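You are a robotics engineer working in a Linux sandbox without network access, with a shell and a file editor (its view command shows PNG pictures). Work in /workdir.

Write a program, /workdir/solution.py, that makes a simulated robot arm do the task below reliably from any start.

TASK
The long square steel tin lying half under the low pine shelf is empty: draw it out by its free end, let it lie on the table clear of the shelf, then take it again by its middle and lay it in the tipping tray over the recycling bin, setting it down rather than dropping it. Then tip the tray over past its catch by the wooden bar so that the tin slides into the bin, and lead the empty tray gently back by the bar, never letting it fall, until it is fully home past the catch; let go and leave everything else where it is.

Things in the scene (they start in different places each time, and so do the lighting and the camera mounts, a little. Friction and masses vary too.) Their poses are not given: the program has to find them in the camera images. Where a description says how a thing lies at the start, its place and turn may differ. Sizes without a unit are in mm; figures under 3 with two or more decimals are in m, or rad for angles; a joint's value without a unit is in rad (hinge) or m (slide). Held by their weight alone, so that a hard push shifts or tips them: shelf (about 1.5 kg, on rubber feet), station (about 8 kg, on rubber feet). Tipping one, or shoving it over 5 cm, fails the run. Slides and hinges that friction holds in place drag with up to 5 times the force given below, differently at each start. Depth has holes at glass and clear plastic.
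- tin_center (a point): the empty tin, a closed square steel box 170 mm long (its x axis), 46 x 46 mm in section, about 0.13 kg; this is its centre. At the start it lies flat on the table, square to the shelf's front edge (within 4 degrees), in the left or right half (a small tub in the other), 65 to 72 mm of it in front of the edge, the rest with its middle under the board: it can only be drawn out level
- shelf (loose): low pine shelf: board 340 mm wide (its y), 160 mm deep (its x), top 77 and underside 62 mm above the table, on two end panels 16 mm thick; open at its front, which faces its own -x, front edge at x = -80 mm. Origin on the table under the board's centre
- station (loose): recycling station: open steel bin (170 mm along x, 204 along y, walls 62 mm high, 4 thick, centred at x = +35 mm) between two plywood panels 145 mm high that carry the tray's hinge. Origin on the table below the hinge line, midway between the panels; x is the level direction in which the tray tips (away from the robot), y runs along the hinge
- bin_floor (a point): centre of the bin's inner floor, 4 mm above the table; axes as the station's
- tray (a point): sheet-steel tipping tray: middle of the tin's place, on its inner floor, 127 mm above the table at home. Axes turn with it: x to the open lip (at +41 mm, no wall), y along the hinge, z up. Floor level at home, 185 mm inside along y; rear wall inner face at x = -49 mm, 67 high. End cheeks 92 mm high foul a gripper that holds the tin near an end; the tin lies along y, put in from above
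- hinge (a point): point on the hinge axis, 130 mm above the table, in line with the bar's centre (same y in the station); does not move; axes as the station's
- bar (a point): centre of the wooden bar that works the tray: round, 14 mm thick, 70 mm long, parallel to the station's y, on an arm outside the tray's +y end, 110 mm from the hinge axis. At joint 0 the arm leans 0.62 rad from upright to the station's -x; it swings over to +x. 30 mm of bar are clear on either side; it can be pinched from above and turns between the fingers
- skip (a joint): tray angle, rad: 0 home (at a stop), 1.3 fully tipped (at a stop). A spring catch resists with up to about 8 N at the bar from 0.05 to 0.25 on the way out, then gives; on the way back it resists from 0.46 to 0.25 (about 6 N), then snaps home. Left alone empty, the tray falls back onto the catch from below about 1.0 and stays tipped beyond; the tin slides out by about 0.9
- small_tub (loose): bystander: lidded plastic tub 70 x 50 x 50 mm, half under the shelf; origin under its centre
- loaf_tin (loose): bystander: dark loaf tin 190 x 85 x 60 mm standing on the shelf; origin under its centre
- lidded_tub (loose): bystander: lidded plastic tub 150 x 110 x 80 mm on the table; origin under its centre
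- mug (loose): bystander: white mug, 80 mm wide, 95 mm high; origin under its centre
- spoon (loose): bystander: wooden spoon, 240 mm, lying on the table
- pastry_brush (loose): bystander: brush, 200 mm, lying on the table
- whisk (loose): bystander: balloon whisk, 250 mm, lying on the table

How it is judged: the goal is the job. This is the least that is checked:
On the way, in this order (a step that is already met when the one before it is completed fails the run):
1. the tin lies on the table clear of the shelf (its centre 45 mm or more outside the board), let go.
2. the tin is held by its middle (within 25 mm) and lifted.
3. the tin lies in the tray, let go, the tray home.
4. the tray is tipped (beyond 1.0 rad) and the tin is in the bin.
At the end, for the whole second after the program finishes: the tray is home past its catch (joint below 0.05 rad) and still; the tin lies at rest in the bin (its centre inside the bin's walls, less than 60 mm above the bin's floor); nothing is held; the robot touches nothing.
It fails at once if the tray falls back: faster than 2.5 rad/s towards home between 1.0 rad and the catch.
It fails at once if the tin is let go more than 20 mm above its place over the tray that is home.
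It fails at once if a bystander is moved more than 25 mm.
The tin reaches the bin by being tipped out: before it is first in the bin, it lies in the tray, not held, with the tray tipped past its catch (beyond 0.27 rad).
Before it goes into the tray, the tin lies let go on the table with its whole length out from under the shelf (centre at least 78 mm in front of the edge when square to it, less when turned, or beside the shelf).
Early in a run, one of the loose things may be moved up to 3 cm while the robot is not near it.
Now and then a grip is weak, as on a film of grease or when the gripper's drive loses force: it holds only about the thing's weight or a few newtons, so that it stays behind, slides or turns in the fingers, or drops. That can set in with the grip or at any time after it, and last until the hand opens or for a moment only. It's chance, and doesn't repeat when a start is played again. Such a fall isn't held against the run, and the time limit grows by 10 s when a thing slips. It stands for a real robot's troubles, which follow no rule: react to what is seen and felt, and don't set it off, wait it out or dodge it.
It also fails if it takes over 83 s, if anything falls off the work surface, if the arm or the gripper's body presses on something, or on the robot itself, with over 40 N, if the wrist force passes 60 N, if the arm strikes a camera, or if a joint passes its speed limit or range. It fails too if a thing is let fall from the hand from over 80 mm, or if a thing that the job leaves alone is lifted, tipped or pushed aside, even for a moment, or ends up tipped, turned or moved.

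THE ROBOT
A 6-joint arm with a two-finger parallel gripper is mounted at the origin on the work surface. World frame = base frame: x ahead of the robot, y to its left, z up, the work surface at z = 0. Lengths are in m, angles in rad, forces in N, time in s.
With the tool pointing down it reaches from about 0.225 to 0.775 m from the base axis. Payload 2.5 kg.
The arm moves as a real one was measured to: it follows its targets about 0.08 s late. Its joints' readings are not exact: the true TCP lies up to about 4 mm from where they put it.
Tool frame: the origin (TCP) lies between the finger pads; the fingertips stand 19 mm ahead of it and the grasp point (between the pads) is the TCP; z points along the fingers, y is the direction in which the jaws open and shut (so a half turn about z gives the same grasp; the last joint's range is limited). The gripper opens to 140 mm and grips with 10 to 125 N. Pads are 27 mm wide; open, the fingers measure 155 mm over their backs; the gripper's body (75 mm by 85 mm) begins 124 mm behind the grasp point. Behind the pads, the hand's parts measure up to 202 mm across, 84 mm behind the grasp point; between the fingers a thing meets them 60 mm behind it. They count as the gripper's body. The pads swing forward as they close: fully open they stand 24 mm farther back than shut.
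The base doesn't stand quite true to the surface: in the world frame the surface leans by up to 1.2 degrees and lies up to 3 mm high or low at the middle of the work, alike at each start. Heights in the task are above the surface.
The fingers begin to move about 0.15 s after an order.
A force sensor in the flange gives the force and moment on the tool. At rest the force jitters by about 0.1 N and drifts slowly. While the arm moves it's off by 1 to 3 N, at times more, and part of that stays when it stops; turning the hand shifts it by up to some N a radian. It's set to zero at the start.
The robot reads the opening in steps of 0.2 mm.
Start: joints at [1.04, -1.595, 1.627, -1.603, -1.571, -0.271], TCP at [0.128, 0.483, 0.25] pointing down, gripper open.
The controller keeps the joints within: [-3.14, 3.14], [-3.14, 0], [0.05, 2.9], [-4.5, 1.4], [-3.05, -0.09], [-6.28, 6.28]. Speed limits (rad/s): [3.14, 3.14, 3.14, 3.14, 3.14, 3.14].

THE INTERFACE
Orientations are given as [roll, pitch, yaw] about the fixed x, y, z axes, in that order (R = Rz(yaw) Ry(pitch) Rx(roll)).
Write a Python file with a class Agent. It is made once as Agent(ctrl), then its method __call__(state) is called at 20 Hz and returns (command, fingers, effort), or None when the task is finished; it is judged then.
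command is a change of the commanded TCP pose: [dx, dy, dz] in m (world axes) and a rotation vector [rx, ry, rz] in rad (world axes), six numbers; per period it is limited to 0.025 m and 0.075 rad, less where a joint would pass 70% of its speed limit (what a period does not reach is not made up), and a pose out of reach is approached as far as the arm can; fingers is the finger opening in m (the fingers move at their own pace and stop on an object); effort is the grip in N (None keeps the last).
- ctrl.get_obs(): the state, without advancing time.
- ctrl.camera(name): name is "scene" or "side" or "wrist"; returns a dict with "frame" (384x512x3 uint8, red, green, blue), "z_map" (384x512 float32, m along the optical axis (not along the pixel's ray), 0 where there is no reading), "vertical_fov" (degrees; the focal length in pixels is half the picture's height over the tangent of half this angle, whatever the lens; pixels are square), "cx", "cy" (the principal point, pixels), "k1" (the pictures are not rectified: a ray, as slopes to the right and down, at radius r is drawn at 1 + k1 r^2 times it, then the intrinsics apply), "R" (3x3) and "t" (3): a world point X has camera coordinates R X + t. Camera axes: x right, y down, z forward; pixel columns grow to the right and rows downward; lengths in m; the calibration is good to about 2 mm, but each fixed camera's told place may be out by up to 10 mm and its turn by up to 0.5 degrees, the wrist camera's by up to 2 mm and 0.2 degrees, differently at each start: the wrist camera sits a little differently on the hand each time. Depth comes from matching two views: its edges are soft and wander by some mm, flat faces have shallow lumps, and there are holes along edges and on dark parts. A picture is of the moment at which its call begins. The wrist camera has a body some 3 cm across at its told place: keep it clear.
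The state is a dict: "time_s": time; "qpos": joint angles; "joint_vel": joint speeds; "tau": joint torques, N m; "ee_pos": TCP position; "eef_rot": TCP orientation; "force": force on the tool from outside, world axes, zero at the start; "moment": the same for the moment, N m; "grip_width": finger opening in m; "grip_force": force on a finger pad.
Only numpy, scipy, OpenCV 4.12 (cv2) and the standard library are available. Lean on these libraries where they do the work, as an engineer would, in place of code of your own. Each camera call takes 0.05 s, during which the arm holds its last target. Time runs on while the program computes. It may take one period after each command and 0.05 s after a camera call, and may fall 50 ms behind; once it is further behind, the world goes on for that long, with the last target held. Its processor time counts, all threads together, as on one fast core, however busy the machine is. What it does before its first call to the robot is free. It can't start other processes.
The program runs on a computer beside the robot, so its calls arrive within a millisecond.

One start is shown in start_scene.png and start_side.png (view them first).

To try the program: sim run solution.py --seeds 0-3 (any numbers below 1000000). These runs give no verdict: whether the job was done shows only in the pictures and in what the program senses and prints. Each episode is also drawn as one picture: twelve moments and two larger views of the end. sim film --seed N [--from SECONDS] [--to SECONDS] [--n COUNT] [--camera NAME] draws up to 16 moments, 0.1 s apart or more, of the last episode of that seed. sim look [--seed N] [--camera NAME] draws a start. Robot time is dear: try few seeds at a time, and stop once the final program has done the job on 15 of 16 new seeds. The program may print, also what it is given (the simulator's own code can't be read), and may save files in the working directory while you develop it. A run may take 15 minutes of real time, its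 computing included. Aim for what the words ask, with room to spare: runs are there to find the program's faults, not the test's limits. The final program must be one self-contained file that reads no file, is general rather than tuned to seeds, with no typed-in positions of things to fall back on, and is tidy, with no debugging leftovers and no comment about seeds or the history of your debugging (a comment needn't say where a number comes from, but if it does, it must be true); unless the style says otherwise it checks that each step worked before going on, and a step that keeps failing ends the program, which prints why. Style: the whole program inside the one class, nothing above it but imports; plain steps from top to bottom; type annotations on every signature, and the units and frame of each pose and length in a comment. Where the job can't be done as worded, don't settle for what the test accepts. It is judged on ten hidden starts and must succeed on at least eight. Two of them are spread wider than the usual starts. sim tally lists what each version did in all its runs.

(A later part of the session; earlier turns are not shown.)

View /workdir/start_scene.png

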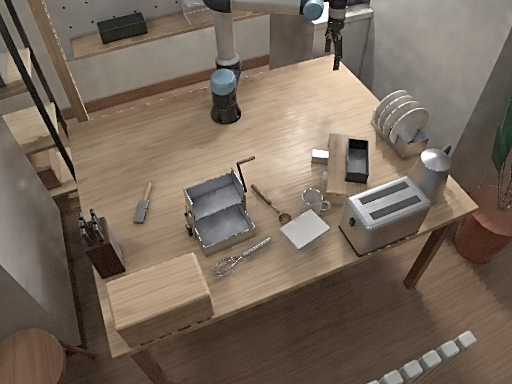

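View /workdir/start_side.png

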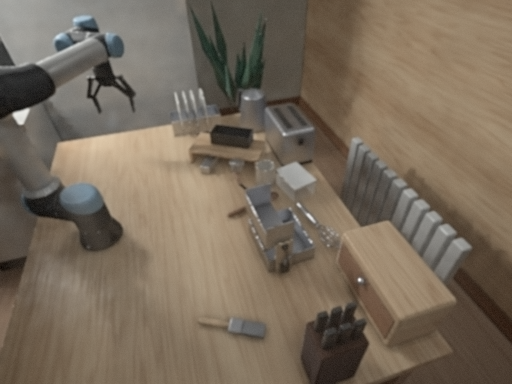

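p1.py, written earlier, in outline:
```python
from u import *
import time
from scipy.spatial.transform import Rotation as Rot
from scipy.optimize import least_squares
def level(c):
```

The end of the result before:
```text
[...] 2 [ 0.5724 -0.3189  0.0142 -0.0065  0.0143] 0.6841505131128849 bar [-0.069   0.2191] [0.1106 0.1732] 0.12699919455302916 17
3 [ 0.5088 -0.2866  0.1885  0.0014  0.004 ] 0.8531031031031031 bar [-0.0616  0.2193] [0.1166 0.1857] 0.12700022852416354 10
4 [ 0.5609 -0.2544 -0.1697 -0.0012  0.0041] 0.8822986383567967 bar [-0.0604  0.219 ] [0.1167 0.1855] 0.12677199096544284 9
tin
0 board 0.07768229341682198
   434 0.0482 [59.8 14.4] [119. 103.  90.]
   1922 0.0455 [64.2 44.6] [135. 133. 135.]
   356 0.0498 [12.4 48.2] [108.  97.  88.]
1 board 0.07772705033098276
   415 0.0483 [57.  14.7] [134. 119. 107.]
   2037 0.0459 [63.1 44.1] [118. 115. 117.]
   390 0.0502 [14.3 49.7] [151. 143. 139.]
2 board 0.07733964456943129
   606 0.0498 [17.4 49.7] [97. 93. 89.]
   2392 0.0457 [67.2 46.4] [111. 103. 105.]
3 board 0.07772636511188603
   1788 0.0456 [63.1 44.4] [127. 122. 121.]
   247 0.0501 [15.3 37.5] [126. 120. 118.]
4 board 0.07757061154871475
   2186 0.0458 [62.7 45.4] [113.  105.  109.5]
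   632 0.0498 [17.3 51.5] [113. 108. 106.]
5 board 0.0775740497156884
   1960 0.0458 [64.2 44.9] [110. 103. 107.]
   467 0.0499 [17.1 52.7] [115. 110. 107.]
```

```bash
cd /workdir; cat > p4.py <<'E'
from p1 import *
def boxes(tx,th):
    return np.array([[tx-.049-th,tx-.049,-.0925,.0925,.127,.194],
     [tx-.049-th,tx+.041,.0925,.0925+th,.127,.219],[tx-.049-th,tx+.041,-.0925-th,-.0925,.127,.219],
     [.116,.12,-.102,.102,0,.062],[-.05,.12,.098,.102,0,.062],[-.05,.12,-.102,-.098,0,.062]])
def faces(B,eye):
    B=B.copy()
    for b in B:
        a=0 if b[1]-b[0]<b[3]-b[2] else 1
        b[2*a:2*a+2]=b[2*a+int(eye[a]>b[2*a])]
    return B
def dist(Q,B):
    q=np.maximum(B[:,0::2]-Q[:,None],Q[:,None]-B[:,1::2])
    return np.linalg.norm(np.maximum(q,0),axis=2)
def loc(P,p): return (P-[p[0],p[1],0])@Rot.from_euler('z',p[2]).as_matrix()
for i,pose in ((0,(.5355,-.2542,.135)),(1,(.5752,-.2023,0)),(2,(.5649,-.307,.015)),(3,(.5065,-.2946,.195)),(4,(.5582,-.2611,-.15))):
    d=pickle.load(open(f'd/s1_{i}.pk','rb'))
    P,m=level(d['w2']); P=P[m]; P=P[(P[:,2]>.012)&(P[:,2]<.24)]
    eye=loc(-d['w2']['R'].T@d['w2']['t']+[.006,-.008,0],pose)
    W=P[((P[:,2]>.135)&(P[:,2]<.215))|((P[:,2]<.058))]
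    S=W[dist(loc(W,pose),boxes(0,.003)).min(1)<.015][::2]
    p=[*pose,-.005,.003]
    for fs in (.004,.001):
        r=least_squares(lambda p:dist(loc(S,p),faces(boxes(*p[3:]),eye)).min(1),p,loss='cauchy',f_scale=fs,x_scale=[1,1,10,1,1]); p=r.x
    Q=loc(P,r.x); b=Q[(Q[:,2]>.215)&(Q[:,1]>.135)&(Q[:,1]<.22)&(np.abs(Q[:,0]+.06)<.03)]
    c=least_squares(lambda p:np.hypot(b[:,0]-p[0],b[:,2]-p[1])-.007,[-.064,.219],loss='cauchy',f_scale=.001).x
    e=Q[(np.hypot(Q[:,0]-c[0],Q[:,2]-c[1])<.009)&(Q[:,1]>.11)&(Q[:,2]>.222)]
    D=dist(loc(S,p),faces(boxes(*p[3:]),eye))
    print(i,r.x,(np.abs(r.fun)<.002).mean(),'bar',c,np.percentile(e[:,1],[.5,99.5]),r.nfev,(D<.002).sum(0),eye)
E
python3 p4.py
```

```text
0 [ 0.5393 -0.2513  0.1035 -0.0048  0.0041] 0.8021733073279464 bar [-0.0634  0.2192] [0.1199 0.1897] 5 [567 778 673 259 166 453] [0.0526 0.1629 0.5247]
1 [ 0.5792 -0.2002  0.0022 -0.0054  0.0045] 0.7322335025380711 bar [-0.0643  0.2195] [0.1194 0.1863] 6 [500 240 808 527  78 156] [-0.0095  0.1166  0.5247]
2 [ 0.5715 -0.3197  0.0254 -0.0061  0.0149] 0.5588235294117647 bar [-0.0663  0.2191] [0.1102 0.1746] 11 [344 148   1 171   0   9] [0.0041 0.2213 0.5247]
3 [ 0.5128 -0.2899  0.1888 -0.0059  0.0041] 0.8066812705366923 bar [-0.0649  0.2193] [0.1206 0.1897] 7 [ 709 1014  459  182  224  379] [0.0985 0.1935 0.5247]
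4 [ 0.564  -0.2588 -0.1696 -0.0053  0.0038] 0.8247295208655332 bar [-0.0642  0.219 ] [0.1205 0.1893] 5 [220 862 701 387 173 348] [-0.0188  0.1745  0.5247]
```

```bash
cd /workdir; cat > solution.py <<'E'
from collections.abc import Callable, Generator
from typing import Any, NamedTuple

import cv2
import numpy as np
from scipy.optimize import least_squares
from scipy.spatial.transform import Rotation


class Agent:
    """Draws the tin from under the shelf, lays it in the tray and tips it into the bin.

    Units are m, rad, N and s throughout. A pose is a 4x4 matrix that takes a thing's own
    frame to the world frame, unless its comment names another. The frames are:
      table    z up from the surface, origin under the robot's base
      shelf    origin on the table at the middle of the front edge, x into the shelf
      station  origin on the table below the hinge line, x the way the tray tips
      tin      origin at its centre, x along it, z out of its upper face
      tool     origin at the TCP, z along the fingers, y the way the jaws open

    The steps are generators that yield one command per period. A step that finds
    something wrong raises RuntimeError and is tried again from a fresh look.
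    """

    Steps = Generator[tuple[np.ndarray, float, float], None, Any]

    class View(NamedTuple):
        """One depth picture, without the robot's own hand."""

        table: np.ndarray   # pose of the table as this picture shows it
        eye: np.ndarray     # camera position, m, world frame
        points: np.ndarray  # rows x columns x 3, m, world frame
        valid: np.ndarray   # pixels with a reading
        flat: np.ndarray    # pixels on a surface that faces up

    PERIOD = 0.05  # s
    TRIES = 4

    TIN_LENGTH = 0.170  # m, along the tin's x
    TIN_WIDTH = 0.046   # m, along the tin's y and z
    BOARD_TOP = 0.077   # m above the table
    DRAWN_GAP = 0.022   # m from the shelf's edge to the drawn tin, where there is room
    LEAST_GAP = 0.006   # m from the shelf's edge to a tin that counts as clear

    # Station frame, m.
    TRAY_PLACE = (-0.005, 0.0, 0.150)  # centre of the tin when it lies in the tray
    HINGE_Z = 0.130
    BAR_Y = 0.155
    BAR_ARM = 0.110
    BAR_WIDTH = 0.014
    BAR_LEAN = -0.62  # rad from upright towards +x, with the tray home
    TIPPED = 1.2      # rad of tray angle: past the balance point, short of the stop

    # Boxes are (x from, x to, y from, y to, z from, z to), m.
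    # Walls of the station with the tray home, station frame.
    WALLS = np.array([
        (-0.058, -0.054, -0.0925, 0.0925, 0.127, 0.194),  # tray's rear wall
        (-0.058, 0.036, 0.0925, 0.0965, 0.127, 0.219),    # tray's cheeks
        (-0.058, 0.036, -0.0965, -0.0925, 0.127, 0.219),
        (0.116, 0.120, -0.102, 0.102, 0.0, 0.062),        # bin's far wall
        (-0.050, 0.120, 0.098, 0.102, 0.0, 0.062),        # bin's side walls
        (-0.050, 0.120, -0.102, -0.098, 0.0, 0.062),
    ])
    # Weighted boxes in the thing's own frame: surfaces seen in a box count for it or against.
    SHELF_PATTERN = (
        ((0.0, 0.16, -0.17, 0.17, 0.067, 0.087), 1.0),     # the board
        ((-0.03, 0.19, -0.20, 0.20, 0.067, 0.087), -0.4),  # which ends at its edges
        ((0.01, 0.15, -0.16, 0.16, -0.02, 0.025), -1.0),   # and hides the table
    )
    STATION_PATTERN = (
        ((-0.05, 0.036, -0.09, 0.09, 0.117, 0.137), 1.5),   # the tray's floor
        ((-0.09, 0.115, -0.14, 0.14, 0.117, 0.137), -0.5),  # which ends at its edges
        ((-0.065, -0.045, -0.1, 0.1, 0.16, 0.225), 1.0),    # its rear wall
        ((-0.055, 0.035, 0.085, 0.105, 0.16, 0.225), 1.0),  # its cheeks
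        ((-0.055, 0.035, -0.105, -0.085, 0.16, 0.225), 1.0),
        ((0.108, 0.128, -0.102, 0.102, 0.035, 0.07), 1.0),  # the bin's far wall
        ((0.045, 0.105, -0.09, 0.09, -0.02, 0.025), 0.5),   # the bin's floor
    )
    # Room that the hand sweeps on its way down to the tin, tool frame.
    HAND_ROOM = (
        (-0.017, 0.017, 0.033, 0.047, -0.3, 0.017),    # fingers
        (-0.017, 0.017, -0.047, -0.033, -0.3, 0.017),
        (-0.022, 0.022, -0.075, 0.075, -0.3, -0.045),  # links
        (-0.042, 0.042, -0.047, 0.047, -0.3, -0.120),  # body
        (0.060, 0.105, -0.042, 0.002, -0.3, -0.180),   # camera
    )

    TRAVEL_Z = 0.29    # m, TCP above the table: a held tin clears the station
    WIDE = 0.140       # m, finger opening that leaves the camera a clear view
    ROUND_TIN = 0.072  # m, finger opening on the way down to the tin
    OFF_TIN = 0.062    # m, finger opening that frees the tin and fits in the tray
    ROUND_BAR = 0.045  # m, finger opening on the way to and from the bar
    TIN_GRIP = 35.0    # N
    BAR_GRIP = 18.0    # N, light enough for the bar to turn between the pads

    def __init__(self, ctrl: Any) -> None:
        self.ctrl = ctrl
        self.state: dict = ctrl.get_obs()
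        self.target = self.tool()  # commanded pose of the tool
        self.opening = self.WIDE   # m, commanded
        self.effort = self.TIN_GRIP
        self.carrying = False
        self.rays: dict[str, np.ndarray] = {}
        self.table = np.eye(4)  # pose of the table in the latest wrist picture
        self.shelf: np.ndarray | None = None    # pose
        self.station: np.ndarray | None = None  # pose
        self.tin: np.ndarray | None = None      # pose where the tin was last seen or felt
        self.steps = self.job()

    def __call__(self, state: dict) -> tuple[np.ndarray, float, float] | None:
        self.state = state
        return next(self.steps, None)

    # ---------------------------------------------------------------- the job

    def job(self) -> Steps:
        """Runs the steps in order; one that keeps failing ends the program."""
        for name, step in (
            ("draw the tin out", self.draw_tin_out),
            ("find the station", self.find_station),
            ("lay the tin in the tray", self.load_tray),
            ("tip the tray and lead it home", self.empty_tray),
        ):
            if not (yield from self.attempt(name, step)):
                print(f"Stopped: could not {name} in {self.TRIES} tries.")
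                return
        print("Done: the tin is in the bin and the tray is home.")

    def attempt(self, name: str, step: Callable[[], Steps]) -> Steps:
        """Tries a step until it works, and returns whether it did."""
        for _ in range(self.TRIES):
            try:
                yield from step()
                return True
            except RuntimeError as trouble:
                print(f"{self.state['time_s']:.1f} s, trying to {name}: {trouble}")
                yield from self.release(max(self.opening, self.OFF_TIN))
        return False

    def draw_tin_out(self) -> Steps:
        """Pulls the tin level by its free end until all of it lies in front of the shelf."""
        self.shelf = self.spot("shelf", self.SHELF_PATTERN, away=True)
        view = yield from self.look_from(self.shelf @ self.hand(-0.07, 0.0, 0.27))
        self.find_tin_at_shelf(view)
        if self.gap(self.tin) >= self.LEAST_GAP:
            return

        free_end = self.tin @ self.pose(-self.TIN_LENGTH / 2, 0.0, 0.0)
        view = yield from self.look_from(free_end @ self.hand(0.02, 0.0, 0.13), 0.11)
        self.find_tin_at_shelf(view)

        # The pads go 22 mm from the free end, but keep 28 mm from the board; m, tin frame.
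        board_x = self.TIN_LENGTH / 2 + self.gap(self.tin)
        grasp_x = min(0.022 - self.TIN_LENGTH / 2, board_x - 0.028)
        grasp = self.tin @ self.hand(grasp_x, 0.0, 0.004)
        pull = min(self.DRAWN_GAP - self.gap(self.tin), self.free_lane(view))  # m
        if self.gap(self.tin) + pull < self.LEAST_GAP:
            raise RuntimeError("there is no room in front of the shelf")
        yield from self.take_tin(grasp, view)

        # Raised by 2 mm, the tin is not pressed on the table while it is drawn; tool frame.
        yield from self.move(grasp @ self.pose(0.0, 0.0, -0.002))
        yield from self.move(grasp @ self.pose(-pull, 0.0, -0.002), speed=0.12, limit=12.0)
        yield from self.set_down(grasp @ self.pose(-pull, 0.0, 0.0))
        yield from self.release(self.ROUND_TIN)

        drawn = self.tin @ self.pose(-pull, 0.0, 0.0)
        view = yield from self.look_from(drawn @ self.hand(0.03, 0.0, 0.17))
        self.find_tin_at_shelf(view)
        if self.gap(self.tin) < self.LEAST_GAP:
            raise RuntimeError("the tin is still partly under the shelf")

    def find_station(self) -> Steps:
        """Measures the station from above while the hand is empty."""
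        self.station = self.spot("station", self.STATION_PATTERN, away=False)
        view = yield from self.look_at_station()
        self.station, _ = self.match(view, self.STATION_PATTERN, self.station, 0.07, 0.2, 0.004)
        self.fit_station(view)
        if abs(self.tray_angle(view)) > 0.05:
            raise RuntimeError("the tray is not home")

    def load_tray(self) -> Steps:
        """Takes the tin by its middle and sets it down in the tray."""
        view = yield from self.search_tin()
        if self.in_tray(self.tin):
            return
        if self.in_bin(self.tin[:3, 3]):
            raise RuntimeError("the tin has fallen into the bin without being tipped")

        source = self.tin
        grasps = [source @ self.hand(x, 0.0, 0.004) for x in (0.0, 0.015, -0.015)]  # m, tin frame
        grasp = next((g for g in grasps if self.has_room(g, view)), grasps[0])
        yield from self.take_tin(grasp, view)
        try:
            yield from self.carry_to_tray()
        except RuntimeError:
            if self.carrying:
                yield from self.put_back(source, grasp)
            raise
        yield from self.release(self.OFF_TIN)

        view = yield from self.look_at_station()
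        tin = self.whole_tin(view)
        if tin is None or not self.in_tray(tin):
            raise RuntimeError("the tin does not lie in the tray")
        self.fit_station(view)

    def carry_to_tray(self) -> Steps:
        """Lifts the held tin, brings it in from behind the tray and lowers it to the floor."""
        yield from self.rise(self.TRAVEL_Z)
        self.check_hold(self.look("wrist"))

        # Over the open table and then over the rear wall, never over the bin; station frame.
        for x in (-0.17, self.TRAY_PLACE[0]):
            over = self.station @ self.hand(x, 0.0, self.TRAVEL_Z, np.pi / 2)
            yield from self.move(over, speed=0.35)

        # One picture shows both the tin and the tray, so the camera's errors cancel.
        view = self.look("wrist")
        held = self.check_hold(view)
        self.fit_station(view)
        place = self.station @ self.pose(*self.TRAY_PLACE, np.pi / 2)
        yield from self.move(place @ self.pose(0.0, 0.0, 0.11) @ np.linalg.inv(held))
        yield from self.set_down(place @ np.linalg.inv(held))

    def put_back(self, source: np.ndarray, grasp: np.ndarray) -> Steps:
        """Returns the held tin to the pose `source`, where the tool took it at pose `grasp`."""
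        yield from self.rise(self.TRAVEL_Z)
        yield from self.move(self.at_height(grasp, self.TRAVEL_Z), speed=0.35)
        held = self.tin_in_hand(self.look("wrist"))
        if held is not None:
            grasp = source @ np.linalg.inv(held)
        yield from self.move(self.at_height(grasp, 0.15), speed=0.25)
        yield from self.set_down(grasp, strict=False)

    def empty_tray(self) -> Steps:
        """Tips the tray by its bar and leads it back home without letting go."""
        view = yield from self.look_at_station()
        angle = self.tray_angle(view)
        self.opening = self.ROUND_BAR
        yield from self.move(self.at_height(self.bar_grasp(angle), self.TRAVEL_Z))
        yield from self.move(self.bar_grasp(angle), speed=0.12, limit=10.0)
        yield from self.grip("bar", self.BAR_WIDTH, self.BAR_GRIP)

        top = yield from self.swing(angle, self.TIPPED)
        yield from self.wait(0.6)
        tipped = top == self.TIPPED and self.holds(self.BAR_WIDTH)
        angle = yield from self.swing(top, 0.0)
        if angle > 0.46:
            # Held up short of the catch: leave the tray where it stays by itself.
            yield from self.swing(angle, self.TIPPED)
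        yield from self.release(self.ROUND_BAR)

        view = yield from self.look_at_station()
        if abs(self.tray_angle(view)) > 0.04:
            raise RuntimeError("the tray is not home")
        if not tipped:
            raise RuntimeError("the tray did not follow the hand all the way over")
        if not (self.shows_tin_in_bin(view) or self.shows_tin_in_bin(self.look("scene"))):
            raise RuntimeError("the tin is not in the bin")

    # ---------------------------------------------------------------- handling

    def search_tin(self) -> Steps:
        """Finds the whole tin near its last known place; returns a view from right above it."""
        x, y, _ = self.local(self.tin[:3, 3], self.station)  # m, station frame
        last = self.station @ self.pose(x, y, 0.0, np.pi / 2)
        lookouts = [self.tin @ self.hand(0.0, 0.0, 0.16)] if self.on_table(self.tin) else []
        lookouts += [last @ self.hand(dx, 0.0, 0.36) for dx in (0.0, 0.18, -0.2)]
        for lookout in lookouts:
            view = yield from self.look_from(lookout)
            tin = self.whole_tin(view)
            if tin is not None:
                self.tin = tin
                return view
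        raise RuntimeError("the tin is not to be seen lying flat")

    def take_tin(self, grasp: np.ndarray, view: View) -> Steps:
        """Comes down on the tin from above and closes with the tool at the pose `grasp`."""
        if not self.has_room(grasp, view):
            raise RuntimeError("there is no room for the hand round the tin")
        self.opening = self.ROUND_TIN
        yield from self.travel(grasp @ self.pose(0.0, 0.0, -0.09))
        yield from self.release(self.ROUND_TIN)
        yield from self.move(grasp, speed=0.14, limit=10.0)
        yield from self.grip("tin", self.TIN_WIDTH, self.TIN_GRIP)
        self.carrying = True

    def check_hold(self, view: View) -> np.ndarray:
        """Returns the held tin's pose in the tool frame, provided it has not slipped much."""
        held = self.tin_in_hand(view)
        if held is None:
            raise RuntimeError("the tin is not seen in the hand")
        if abs(held[0, 3]) > 0.024 or held[2, 3] > 0.022 or abs(held[2, 0]) > 0.15:
            raise RuntimeError("the tin has shifted in the hand")
        return held

    def set_down(self, goal: np.ndarray, strict: bool = True) -> Steps:
        """Lowers the held tin until it is felt to rest, expected with the tool at pose `goal`.

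        Touching well above the goal is an error if `strict`. A weak grip lets no touch be
        felt, so the descent also ends 5 mm below the goal.
        """
        down = -self.table[:3, 2]  # world frame
        start, rest = self.target, self.state["force"]
        depth = (goal[:3, 3] - start[:3, 3]) @ down  # m to go
        travel, speed = 0.0, 0.0  # m, m/s
        while travel < depth + 0.005:
            left = depth - travel
            speed = min(speed + 0.02, np.clip(2.5 * (left - 0.004), 0.01, 0.08))
            travel += speed * self.PERIOD
            yield from self.command(self.pose(*(down * travel)) @ start)
            if left > 0.012 and self.load(rest) > 7.0:
                yield from self.halt()
                if strict:
                    raise RuntimeError("the tin met something on its way down")
                return
            if left > 0.012:
                rest = rest + 0.1 * (self.state["force"] - rest)
            elif (rest - self.state["force"]) @ down > 3.5:
                break
        yield from self.halt()

    def swing(self, start: float, end: float) -> Steps:
        """Leads the held bar between two tray angles (rad); returns the angle it got to."""
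        rest = self.state["force"]
        reach = np.hypot(*self.bar_offset(self.target))  # m from the hinge axis
        for share in self.ease(max(1.5 * abs(end - start) / 0.55, 0.3)):
            angle = start + share * (end - start)
            lean = self.BAR_LEAN + angle
            # Giving way along the arm keeps the hand from levering at the station.
            outward = self.station[:3, :3] @ (np.sin(lean), 0.0, np.cos(lean))
            push = (self.state["force"] - rest) @ outward  # N
            reach += 4e-5 * (push - np.clip(push, -4.0, 4.0))
            reach = np.clip(reach, self.BAR_ARM - 0.008, self.BAR_ARM + 0.008)
            yield from self.command(self.bar_grasp(angle, reach))
            if self.state["grip_width"] < self.BAR_WIDTH / 2:
                raise RuntimeError("the bar has left the fingers")
            if self.load(rest) > 30.0:
                return angle
        yield from self.wait(0.15)
        return end

    def bar_grasp(self, angle: float, reach: float = BAR_ARM) -> np.ndarray:
        """Tool pose on the bar at a tray angle (rad), `reach` m from the hinge axis."""
        lean = self.BAR_LEAN + angle
        x, z = reach * np.sin(lean), self.HINGE_Z + reach * np.cos(lean)  # m, station frame
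        return self.station @ self.hand(x, self.BAR_Y, z - self.BAR_DEPTH, np.pi / 2)

    BAR_DEPTH = 0.006

    def bar_offset(self, tool: np.ndarray) -> tuple[float, float]:
        """Offset (x, z) of the bar from the hinge axis, m, station frame, at a tool pose."""
        x, _, z = self.local(tool[:3, 3], self.station)
        return x, z + self.BAR_DEPTH - self.HINGE_Z

    def grip(self, name: str, width: float, effort: float) -> Steps:
        """Closes with `effort` N on a thing that should be `width` m wide."""
        self.opening, self.effort = 0.0, effort
        yield from self.wait(0.3)
        for _ in range(30):
            before = self.state["grip_width"]
            yield from self.wait(0.1)
            if abs(self.state["grip_width"] - before) < 0.0003:
                break
        if not self.holds(width):
            raise RuntimeError(f"the fingers missed the {name}")

    def release(self, opening: float) -> Steps:
        """Sets the fingers to `opening` m and waits for them."""
        self.carrying = False
        self.opening = opening
        for _ in range(30):
            if abs(self.state["grip_width"] - opening) < 0.002:
                break
            yield from self.wait(self.PERIOD)

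    def holds(self, width: float) -> bool:
        """Whether the fingers stand `width` m apart."""
        return abs(self.state["grip_width"] - width) < 0.006

    # ---------------------------------------------------------------- moving

    def look_at_station(self) -> Steps:
        """Returns a view that shows the tray, the bin and the bar."""
        lookout = self.station @ self.hand(0.02, 0.07, 0.33, np.pi / 2)
        return (yield from self.look_from(lookout))

    def look_from(self, lookout: np.ndarray, opening: float = WIDE) -> Steps:
        """Returns the wrist view with the tool at pose `lookout`, fingers `opening` m apart."""
        yield from self.travel(lookout, opening)
        yield from self.release(opening)
        return self.look("wrist")

    def travel(self, goal: np.ndarray, opening: float | None = None) -> Steps:
        """Takes the empty hand to a pose: up first, then across, then down.

        The fingers go to `opening` m, if that is given, once they are up.
        """
        across = np.linalg.norm(goal[:2, 3] - self.target[:2, 3])  # m
        floor = self.height(goal) if across < 0.13 else max(self.height(goal), 0.26)
        yield from self.rise(min(floor, self.TRAVEL_Z))
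        self.opening = self.opening if opening is None else opening
        if floor > self.height(goal):
            yield from self.move(self.at_height(goal, floor), settle=False)
        yield from self.move(goal)

    def rise(self, height: float) -> Steps:
        """Goes straight up until the TCP is at least `height` m above the table."""
        if self.height(self.target) < height - 0.02:
            yield from self.move(self.at_height(self.target, height), speed=0.3)

    def move(self, goal: np.ndarray, speed: float = 0.42, limit: float = 20.0,
             settle: bool = True) -> Steps:
        """Moves the tool straight to a pose at up to `speed` m/s; stops if it meets `limit` N."""
        start, rest = self.target, self.state["force"]
        shift, turn = self.difference(goal, start)
        length, angle = np.linalg.norm(shift), np.linalg.norm(turn)
        if length < 0.0002 and angle < 0.002:
            return
        for share in self.ease(max(1.5 * length / speed, np.sqrt(4 * length), 1.4 * angle, 0.2)):
            step = self.pose(*(start[:3, 3] + share * shift))
            step[:3, :3] = Rotation.from_rotvec(share * turn).as_matrix() @ start[:3, :3]
            yield from self.command(step)
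            if self.load(rest) > limit:
                yield from self.halt()
                raise RuntimeError("the hand met something")
        if settle:
            yield from self.wait(0.2)
            if np.linalg.norm(self.state["ee_pos"] - goal[:3, 3]) > 0.004:
                self.target = self.tool()
                raise RuntimeError("the arm did not reach its goal")

    def halt(self) -> Steps:
        """Takes back the lead that the command has over the arm."""
        yield from self.command(self.tool())
        yield from self.wait(0.1)

    def wait(self, duration: float) -> Steps:
        """Holds still for `duration` s."""
        for _ in range(round(duration / self.PERIOD)):
            yield from self.command(self.target)

    def command(self, goal: np.ndarray) -> Steps:
        """Commands the tool pose `goal` for one period, and watches a carried tin."""
        change = np.concatenate(self.difference(goal, self.target))
        self.target = goal
        yield change, self.opening, self.effort
        if self.carrying and self.state["grip_width"] < self.TIN_WIDTH - 0.008:
            self.carrying = False
            self.tin = self.tool() @ self.hand(0.0, 0.0, 0.0)
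            raise RuntimeError("the tin has slipped from the fingers")

    def ease(self, duration: float) -> np.ndarray:
        """Shares of a move of `duration` s, one per period, starting and ending at rest."""
        u = np.linspace(0.0, 1.0, int(np.ceil(duration / self.PERIOD)) + 1)[1:]
        return u * u * (3 - 2 * u)

    def load(self, rest: np.ndarray) -> float:
        """Change of the wrist force from the reading `rest` (world frame), N."""
        return float(np.linalg.norm(self.state["force"] - rest))

    # ---------------------------------------------------------------- seeing

    def look(self, camera: str) -> View:
        """Takes a depth picture and finds the table in it."""
        shot = self.ctrl.camera(camera)
        depth = cv2.medianBlur(shot["z_map"], 5)  # m along the optical axis
        if camera not in self.rays:
            self.rays[camera] = self.pixel_rays(shot)
        points = ((self.rays[camera] * depth[..., None] - shot["t"]) @ shot["R"]).astype(np.float32)

        valid = depth > 0
        if camera == "wrist" and not self.carrying:
            own_hand = valid & (self.local(points, self.tool())[..., 2] < 0.02)
            valid &= cv2.dilate(own_hand.astype(np.uint8), np.ones((9, 9), np.uint8)) == 0
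        smooth = cv2.GaussianBlur(points, (5, 5), 0)
        normals = np.cross(cv2.Sobel(smooth, -1, 1, 0), cv2.Sobel(smooth, -1, 0, 1))
        flat = valid & (np.abs(normals[..., 2]) > 0.8 * np.linalg.norm(normals, axis=2))

        table = self.fit_table(points[flat][::11])
        if camera == "wrist":
            self.table = table
        return self.View(table, -shot["t"] @ shot["R"], points, valid, flat)

    @staticmethod
    def pixel_rays(shot: dict) -> np.ndarray:
        """Each pixel's ray in the camera frame, scaled to a depth of 1 m."""
        rows, columns = shot["z_map"].shape
        focal = rows / 2 / np.tan(np.radians(shot["vertical_fov"]) / 2)  # pixels
        lens = np.array([[focal, 0, shot["cx"]], [0, focal, shot["cy"]], [0, 0, 1]])
        pixels = np.dstack(np.meshgrid(np.arange(columns), np.arange(rows))).astype(np.float32)
        slopes = cv2.undistortPoints(pixels.reshape(-1, 1, 2), lens, (shot["k1"], 0, 0, 0))
        return cv2.convertPointsToHomogeneous(slopes).reshape(rows, columns, 3)

    def fit_table(self, points: np.ndarray) -> np.ndarray:
        """Pose of the table, from points (m, world frame) that lie mostly on it."""
        points = points[(np.abs(points[:, 2]) < 0.04) & (np.hypot(*points[:, :2].T) < 0.9)]
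        if len(points) < 200:
            raise RuntimeError("the table is not in view")
        terms = np.column_stack([points[:, :2], np.ones(len(points))])
        near = np.ones(len(points), bool)
        for band in (0.015, 0.008, 0.004, 0.003, 0.003):  # m
            plane = np.linalg.lstsq(terms[near], points[near, 2], rcond=None)[0]
            near = np.abs(points[:, 2] - terms @ plane) < band
        return self.pose(0.0, 0.0, plane[2]) @ self.tilt(np.array([-plane[0], -plane[1], 1.0]))

    def spot(self, name: str, pattern: tuple, away: bool) -> np.ndarray:
        """Rough pose of a thing from a fixed camera; `away` turns its x away from the robot."""
        for camera in ("scene", "side"):
            view = self.look(camera)
            pose, score = self.match(view, pattern, np.eye(4), 0.85, np.pi, 0.008)
            if away and pose[:2, 0] @ (pose @ (0.08, 0, 0, 1))[:2] < 0:
                pose = pose @ self.pose(0.16, 0.0, 0.0, np.pi)
            if score > 0.012:
                return pose
        raise RuntimeError(f"the {name} is not to be seen")

    def match(self, view: View, pattern: tuple, guess: np.ndarray, reach: float, turn: float,
              cell: float) -> tuple[np.ndarray, float]:
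        """Best pose of a pattern within `reach` m and `turn` rad of the pose `guess`.

        The grid's cells are `cell` m wide. Also returns the weighted area matched, m^2.
        """
        frame = self.levelled(guess, view)
        points = self.local(view.points[view.valid], frame)
        points = points[np.hypot(*points[:, :2].T) < reach + 0.15]
        layers = {box[4:]: points[(points[:, 2] > box[4]) & (points[:, 2] < box[5])]
                  for box, _ in pattern}
        span, middle = round(reach / cell), round((reach + 0.22) / cell)  # cells
        best, best_score = frame, -np.inf
        for yaw in np.arange(-turn, turn, cell / 0.09):
            turned = self.pose(0.0, 0.0, 0.0, yaw)
            sums = {}
            for heights, layer in layers.items():
                cells = np.floor(layer[:, :2] @ turned[:2, :2] / cell).astype(int) + middle
                grid = np.zeros((2 * middle, 2 * middle), np.uint8)
                grid[cells[:, 0], cells[:, 1]] = 1
                sums[heights] = cv2.integral(grid)
            scores = 0.0
            for box, weight in pattern:
                firsts = [middle - span + round(edge / cell) for edge in box[:4]]
                x0, x1, y0, y1 = (slice(first, first + 2 * span + 1) for first in firsts)
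                total = sums[box[4:]]
                scores += weight * (total[x1, y1] - total[x0, y1] - total[x1, y0] + total[x0, y0])
            if scores.max() > best_score:
                x, y = (np.array(np.unravel_index(scores.argmax(), scores.shape)) - span) * cell
                best, best_score = frame @ turned @ self.pose(x, y, 0.0), scores.max()
        return best, best_score * cell**2

    def faces(self, view: View) -> list[np.ndarray]:
        """The plane faces that look up from above the table, as points, m, world frame."""
        raised = view.flat & (self.local(view.points, view.table)[..., 2] > 0.025)
        count, labels, stats, _ = cv2.connectedComponentsWithStats(raised.astype(np.uint8))
        faces = []
        for label in range(1, count):
            if stats[label, cv2.CC_STAT_AREA] < 250:
                continue
            core = labels == label
            plane = self.plane(view.points[core])
            # The rim of a face never counts as flat, so it is taken back in.
            grown = cv2.dilate(core.astype(np.uint8), np.ones((9, 9), np.uint8)) > 0
            points = view.points[grown & view.valid]
            points = points[np.abs(self.local(points, plane)[:, 2]) < 0.003]
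            if len(points) >= 250:
                faces.append(points)
        return faces

    def tin_faces(self, faces: list[np.ndarray],
                  along: np.ndarray) -> list[tuple[np.ndarray, float]]:
        """Faces as wide as the tin, each as (pose of the box under it, its length in m).

        The poses' x axes point the way of the direction `along` (world frame).
        """
        found = []
        for points in faces:
            plane = self.plane(points)
            flat = self.local(points, plane)[:, :2].astype(np.float32)
            centre, sides, degrees = cv2.minAreaRect(flat * 1000)
            sides = np.array(sides) / 1000  # m
            ways = [plane @ self.pose(centre[0] / 1000, centre[1] / 1000, -self.TIN_WIDTH / 2,
                                      np.radians(degrees + 90 * k)) for k in range(4)]
            # A short stub may be wider than it is long, so only `along` tells which way it runs.
            allowed = [k for k in range(4) if sides[k % 2] == sides.max() or sides.max() < 0.06]
            k = allowed[int(np.argmax([ways[k][:3, 0] @ along for k in allowed]))]
            if abs(sides[1 - k % 2] - self.TIN_WIDTH) < 0.008:
                found.append((ways[k], sides[k % 2]))
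        return found

    def find_tin_at_shelf(self, view: View) -> None:
        """Measures the shelf's front edge and the tin that lies at it."""
        faces = self.faces(view)
        self.fit_shelf(view, faces)
        found, errors = [], []
        for face, length in self.tin_faces(faces, self.shelf[:3, 0]):
            x, y, z = self.local(face[:3, 3], self.shelf)  # m, shelf frame
            if -0.2 < x < 0.0 and abs(y) < 0.22 and abs(z - self.TIN_WIDTH / 2) < 0.003:
                found.append(face @ self.pose((self.TIN_LENGTH - length) / 2, 0.0, 0.0))
                # The small tub's lid is 4 mm higher and shows less of its length.
                errors.append(abs(z - self.TIN_WIDTH / 2) / 0.002 - length / 0.03)
        if not found:
            raise RuntimeError("the tin is not to be seen at the shelf")
        tin = found[int(np.argmin(errors))]
        self.tin = self.levelled(tin, view) @ self.pose(0.0, 0.0, self.TIN_WIDTH / 2)

    def fit_shelf(self, view: View, faces: list[np.ndarray]) -> None:
        """Moves the shelf's pose onto the front edge of its board."""
        guess = self.levelled(self.shelf, view)
        board = (-0.06, 0.22, -0.23, 0.23, self.BOARD_TOP - 0.004, self.BOARD_TOP + 0.004)
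        parts = [self.local(points, guess) for points in faces]  # m, shelf frame
        points = max((p[self.inside(p, board)] for p in parts), key=len, default=())
        if len(points) < 3000:
            raise RuntimeError("the shelf's board is not in view")
        # Of the lines that touch the board in front, its edge is the nearest to its middle.
        yaws = np.arange(-0.25, 0.25, 0.004)
        depths = points[::3, :2] @ np.array([np.cos(yaws), np.sin(yaws)])
        edges = np.percentile(depths, 0.2, axis=0)
        best = np.argmin(depths.mean(axis=0) - edges)
        self.shelf = guess @ self.pose(0.0, 0.0, 0.0, yaws[best]) @ self.pose(edges[best], 0.0, 0.0)

    def gap(self, tin: np.ndarray) -> float:
        """How far a tin at that pose lies in front of the shelf's edge, m; negative if under it."""
        corners = [tin @ (self.TIN_LENGTH / 2, side * self.TIN_WIDTH / 2, 0, 1) for side in (-1, 1)]
        return -self.local(np.array(corners)[:, :3], self.shelf)[:, 0].max()

    def free_lane(self, view: View) -> float:
        """How far the tin can be drawn along its length and stay clear of other things, m."""
        end = -self.TIN_LENGTH / 2  # m, tin frame
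        lane = (end - 0.25, end - 0.01, -0.045, 0.045, 0.006 - self.TIN_WIDTH / 2, 0.2)
        points = self.local(view.points[view.flat], self.tin)
        distances = np.sort(end - points[self.inside(points, lane), 0])
        return distances[10] - 0.012 if len(distances) > 10 else np.inf

    def has_room(self, grasp: np.ndarray, view: View) -> bool:
        """Whether the hand can come down to the tool pose `grasp` without meeting anything."""
        points = self.local(view.points[view.valid], grasp)
        return sum(self.inside(points, box).sum() for box in self.HAND_ROOM) < 30

    def whole_tin(self, view: View) -> np.ndarray | None:
        """Pose of the tin, if all of its upper face is in view."""
        for face, length in self.tin_faces(self.faces(view), self.station[:3, 1]):
            if abs(length - self.TIN_LENGTH) < 0.012:
                return face
        return None

    def tin_in_hand(self, view: View) -> np.ndarray | None:
        """Pose of the held tin in the tool frame, from its end that lies under the camera."""
        tool = self.tool()
        for face, length in self.tin_faces(self.faces(view), tool[:3, 0]):
            held = np.linalg.inv(tool) @ face @ self.pose((length - self.TIN_LENGTH) / 2, 0.0, 0.0)
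            if length > 0.06 and abs(held[1, 3]) < 0.01 and abs(held[2, 3]) < 0.06:
                return held
        return None

    def fit_station(self, view: View) -> None:
        """Fits the station's pose to the walls in view; the tray must be home."""
        guess = self.levelled(self.station, view)
        points = self.local(view.points[view.valid & ~view.flat], guess)
        heights = points[:, 2]
        points = points[((heights > 0.025) & (heights < 0.058)) | ((heights > 0.15) & (heights < 0.212))]
        points = points[np.linalg.norm(points[:, :2] - (0.03, 0.0), axis=1) < 0.19]
        points = points[::max(1, len(points) // 2500)]

        # Only the face of each wall that is turned to the camera can be seen.
        eye = self.local(view.eye, guess)
        walls = self.WALLS.copy()
        for wall in walls:
            thin = 0 if wall[1] - wall[0] < wall[3] - wall[2] else 2
            wall[thin:thin + 2] = wall[thin + int(eye[thin // 2] > wall[thin])]

        def distances(shift: np.ndarray) -> np.ndarray:
            """From each point to each wall, m, with the station shifted by (x, y, yaw)."""
            moved = self.local(points, self.pose(shift[0], shift[1], 0.0, shift[2]))[:, None]
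            return np.linalg.norm(moved - np.clip(moved, walls[:, 0::2], walls[:, 1::2]), axis=2)

        def misfit(shift: np.ndarray) -> np.ndarray:
            return distances(shift).min(axis=1)

        if len(points) < 200:
            raise RuntimeError("the station is not in view")
        shift = np.zeros(3)  # m, m, rad, station frame
        for scale in (0.008, 0.003, 0.001):  # m
            shift = least_squares(misfit, shift, loss="cauchy", f_scale=scale,
                                  x_scale=(1, 1, 10), ftol=1e-4, max_nfev=15).x
        seen = (distances(shift) < 0.0025).sum(axis=0)
        self.debug = (shift, seen, len(points))
        if seen[0] < 30 or seen[1] + seen[2] < 30 or seen.sum() < 0.3 * len(points):
            raise RuntimeError("the station's walls are not where they were expected")
        self.station = guess @ self.pose(shift[0], shift[1], 0.0, shift[2])

    def tray_angle(self, view: View) -> float:
        """The tray's angle, rad, from where the top of the bar is seen."""
        points = self.local(view.points[view.flat], self.station)  # m, station frame
        points = points[np.abs(points[:, 1] - self.BAR_Y) < 0.02]
        x, z = points[:, 0], points[:, 2] - 0.45 * self.BAR_WIDTH - self.HINGE_Z
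        on_bar = (np.abs(np.hypot(x, z) - self.BAR_ARM) < 0.008) & (z > 0.05)
        if on_bar.sum() < 60:
            raise RuntimeError("the bar is not to be seen")
        return float(np.median(np.arctan2(x[on_bar], z[on_bar]))) - self.BAR_LEAN

    def on_table(self, tin: np.ndarray) -> bool:
        """Whether a tin at that pose lies on the table."""
        return self.height(tin) < self.TIN_WIDTH

    def in_tray(self, tin: np.ndarray) -> bool:
        """Whether a tin at that pose lies on the tray's floor."""
        offset = self.local(tin[:3, 3], self.station) - self.TRAY_PLACE  # m, station frame
        return bool(np.all(np.abs(offset) < (0.035, 0.015, 0.006)))

    def in_bin(self, points: np.ndarray) -> np.ndarray:
        """Which points (m, world frame) are inside the bin, clear of its walls and floor."""
        return self.inside(self.local(points, self.station), (-0.04, 0.105, -0.085, 0.085, 0.02, 0.075))

    def shows_tin_in_bin(self, view: View) -> bool:
        """Whether a raised face is seen inside the bin."""
        return self.in_bin(view.points[view.flat]).sum() > 60

    # ---------------------------------------------------------------- geometry

    def tool(self) -> np.ndarray:
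        """The tool's measured pose."""
        pose = self.pose(*self.state["ee_pos"])
        pose[:3, :3] = Rotation.from_euler("xyz", self.state["eef_rot"]).as_matrix()
        return pose

    def height(self, pose: np.ndarray) -> float:
        """Height of a pose above the table, m."""
        return self.local(pose[:3, 3], self.table)[2]

    def at_height(self, pose: np.ndarray, height: float) -> np.ndarray:
        """The pose moved straight up or down to `height` m above the table."""
        return self.pose(*(self.table[:3, 2] * (height - self.height(pose)))) @ pose

    def levelled(self, pose: np.ndarray, view: View) -> np.ndarray:
        """The pose set upright on the table of a view, keeping its place and heading."""
        seen = np.linalg.inv(view.table) @ pose
        return view.table @ self.pose(*seen[:2, 3], 0.0, np.arctan2(seen[1, 0], seen[0, 0]))

    def plane(self, points: np.ndarray) -> np.ndarray:
        """Pose in the middle of points (m, world frame) with z up along their normal."""
        normal = np.linalg.eigh(np.cov(points.T))[1][:, 0]
        return self.pose(*points.mean(axis=0)) @ self.tilt(normal * np.sign(normal[2]))

    def hand(self, x: float, y: float, z: float, yaw: float = 0.0) -> np.ndarray:
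        """Pose of a tool that points down at (x, y, z) m and `yaw` rad in some thing's frame."""
        return self.pose(x, y, z, yaw) @ np.diag([1.0, -1.0, -1.0, 1.0])

    @staticmethod
    def pose(x: float, y: float, z: float, yaw: float = 0.0) -> np.ndarray:
        """A shift by (x, y, z) m with a turn of `yaw` rad about z, in the frame it is applied to."""
        cos, sin = np.cos(yaw), np.sin(yaw)
        return np.array([[cos, -sin, 0, x], [sin, cos, 0, y], [0, 0, 1, z], [0, 0, 0, 1]])

    @staticmethod
    def tilt(normal: np.ndarray) -> np.ndarray:
        """The least turn that brings z onto `normal` (world frame), as a pose."""
        pose = np.eye(4)
        pose[:3, :3] = Rotation.align_vectors(normal, (0, 0, 1))[0].as_matrix()
        return pose

    @staticmethod
    def difference(goal: np.ndarray, start: np.ndarray) -> tuple[np.ndarray, np.ndarray]:
        """Shift (m) and rotation vector (rad) from one pose to another, world frame."""
        turn = Rotation.from_matrix(goal[:3, :3] @ start[:3, :3].T).as_rotvec()
        return goal[:3, 3] - start[:3, 3], turn

    @staticmethod
    def local(points: np.ndarray, pose: np.ndarray) -> np.ndarray:
        """Points (m, world frame) in the frame of a pose."""
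        return (points - pose[:3, 3]) @ pose[:3, :3]

    @staticmethod
    def inside(points: np.ndarray, box: tuple) -> np.ndarray:
        """Which points lie in a box; both in m and in the same frame."""
        return np.all((points > box[0::2]) & (points < box[1::2]), axis=-1)
E
cat > off.py <<'E'
import pickle,time,numpy as np
from solution import Agent
np.set_printoptions(precision=4,suppress=True,linewidth=160)
class C:
    def __init__(s,st): s.st=st
    def get_obs(s): return s.st
    def camera(s,n): return s.shots[n]
def xy(p): return np.array([*p[:3,3],np.arctan2(p[1,0],p[0,0])])
if __name__=='__main__':
  for i in range(6):
    d=pickle.load(open(f'd/s1_{i}.pk','rb')); c=C(d['st1']); a=Agent(c); c.shots=dict(d); c.shots['wrist']=d['w1']
    t=time.process_time(); a.shelf=a.spot('shelf',a.SHELF_PATTERN,True); a.station=a.spot('st',a.STATION_PATTERN,False); print(i,xy(a.shelf),xy(a.station),time.process_time()-t)
    t=time.process_time(); v=a.look('wrist'); t1=time.process_time(); a.find_tin_at_shelf(v); print('  ',xy(a.shelf),xy(a.tin),a.gap(a.tin),a.free_lane(v),t1-t,time.process_time()-t1)
    a.state=d['st2']; c.shots['wrist']=d['w2']; v=a.look('wrist')
    try:
        t=time.process_time(); a.fit_station(v); print('  ',xy(a.station),a.debug,a.tray_angle(v),time.process_time()-t)
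    except RuntimeError as e: print(e,a.debug)
E
OMP_NUM_THREADS=1 python3 off.py
```

```text
0 [ 0.4286  0.233  -0.0115  1.214 ] [ 0.5196 -0.2303 -0.0074  0.1474] 0.8858205029999999
   [ 0.4272  0.2298 -0.009   1.1638] [0.3647 0.2749 0.0124 1.1502] -0.10178238875353841 inf 0.21029506900000028 0.6914798179999999
   [ 0.5393 -0.2512 -0.0014  0.1016] (array([ 0.0164, -0.0236, -0.0457]), array([452, 651, 391, 174, 149, 343]), 3011) 0.012033663452000187 0.1363151170000001
1 [0.4642 0.2481 0.0105 1.1251] [ 0.571  -0.1694  0.013  -0.0304] 0.6309239039999994
   [ 0.4613  0.2409 -0.0092  1.1429] [0.4181 0.2828 0.0127 1.1567] -0.10532726996379184 inf 0.09276058799999998 0.08204625200000049
   [ 0.5789 -0.2    -0.0023  0.0028] (array([ 0.0087, -0.03  ,  0.0333]), array([417,  66, 561, 381, 128,  93]), 3208) 0.0062600815119182585 0.12639573099999968
2 [ 0.4957  0.2674 -0.0118  0.889 ] [ 0.5484 -0.3286 -0.0033  0.0587] 0.5589645549999993
   [ 0.4947  0.2663 -0.0081  0.9149] [0.5485 0.2479 0.0159 0.8959] -0.10353608412107847 inf 0.13155430599999995 0.14482413600000044
   [ 0.5708 -0.3363  0.0008  0.0337] (array([ 0.0219, -0.009 , -0.0248]), array([ 492, 1188,    0,  253,  402,  699]), 4075) 0.011268187971666399 0.1411707559999993
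3 [ 0.4892  0.1817 -0.0063  0.9778] [ 0.4886 -0.2857 -0.0056  0.2362] 0.5446692290000001
   [ 0.4832  0.1722 -0.0079  1.0036] [0.4521 0.214  0.0139 0.9814] -0.1038960377121184 inf 0.056068915 0.279554375
   [ 0.5116 -0.2899 -0.0021  0.1877] (array([ 0.0214, -0.0096, -0.0484]), array([561, 826, 255, 186, 187, 259]), 3260) 0.013543731266721593 0.11806563499999978
4 [ 0.5102  0.235  -0.      0.8889] [ 0.5354 -0.2521  0.0046 -0.2082] 0.41174731
   [ 0.5127  0.238  -0.0092  0.9228] [0.4836 0.2875 0.0125 0.9105] -0.10702446306623938 inf 0.06581374099999948 0.19876411000000083
   [ 0.5638 -0.2588 -0.0022 -0.1686] (array([ 0.0291, -0.0006,  0.0395]), array([195, 721, 431, 253, 145, 260]), 2749) 0.004177907417482585 0.08804521500000106
5 [ 0.5091  0.1682 -0.0115  0.9778] [ 0.4407 -0.4071 -0.005   0.0586] 0.5490585049999996
   [ 0.5138  0.1749 -0.0074  0.9558] [0.47   0.2272 0.0142 0.9909] -0.10312632216802879 inf 0.1430824529999999 0.3062451330000009
   [ 0.4241 -0.3862 -0.0014  0.0717] (array([-0.0153,  0.0217,  0.0132]), array([ 661, 1297,    0,    0,  243,  236]), 3357) 0.013348464803927595 0.17095351100000045
```

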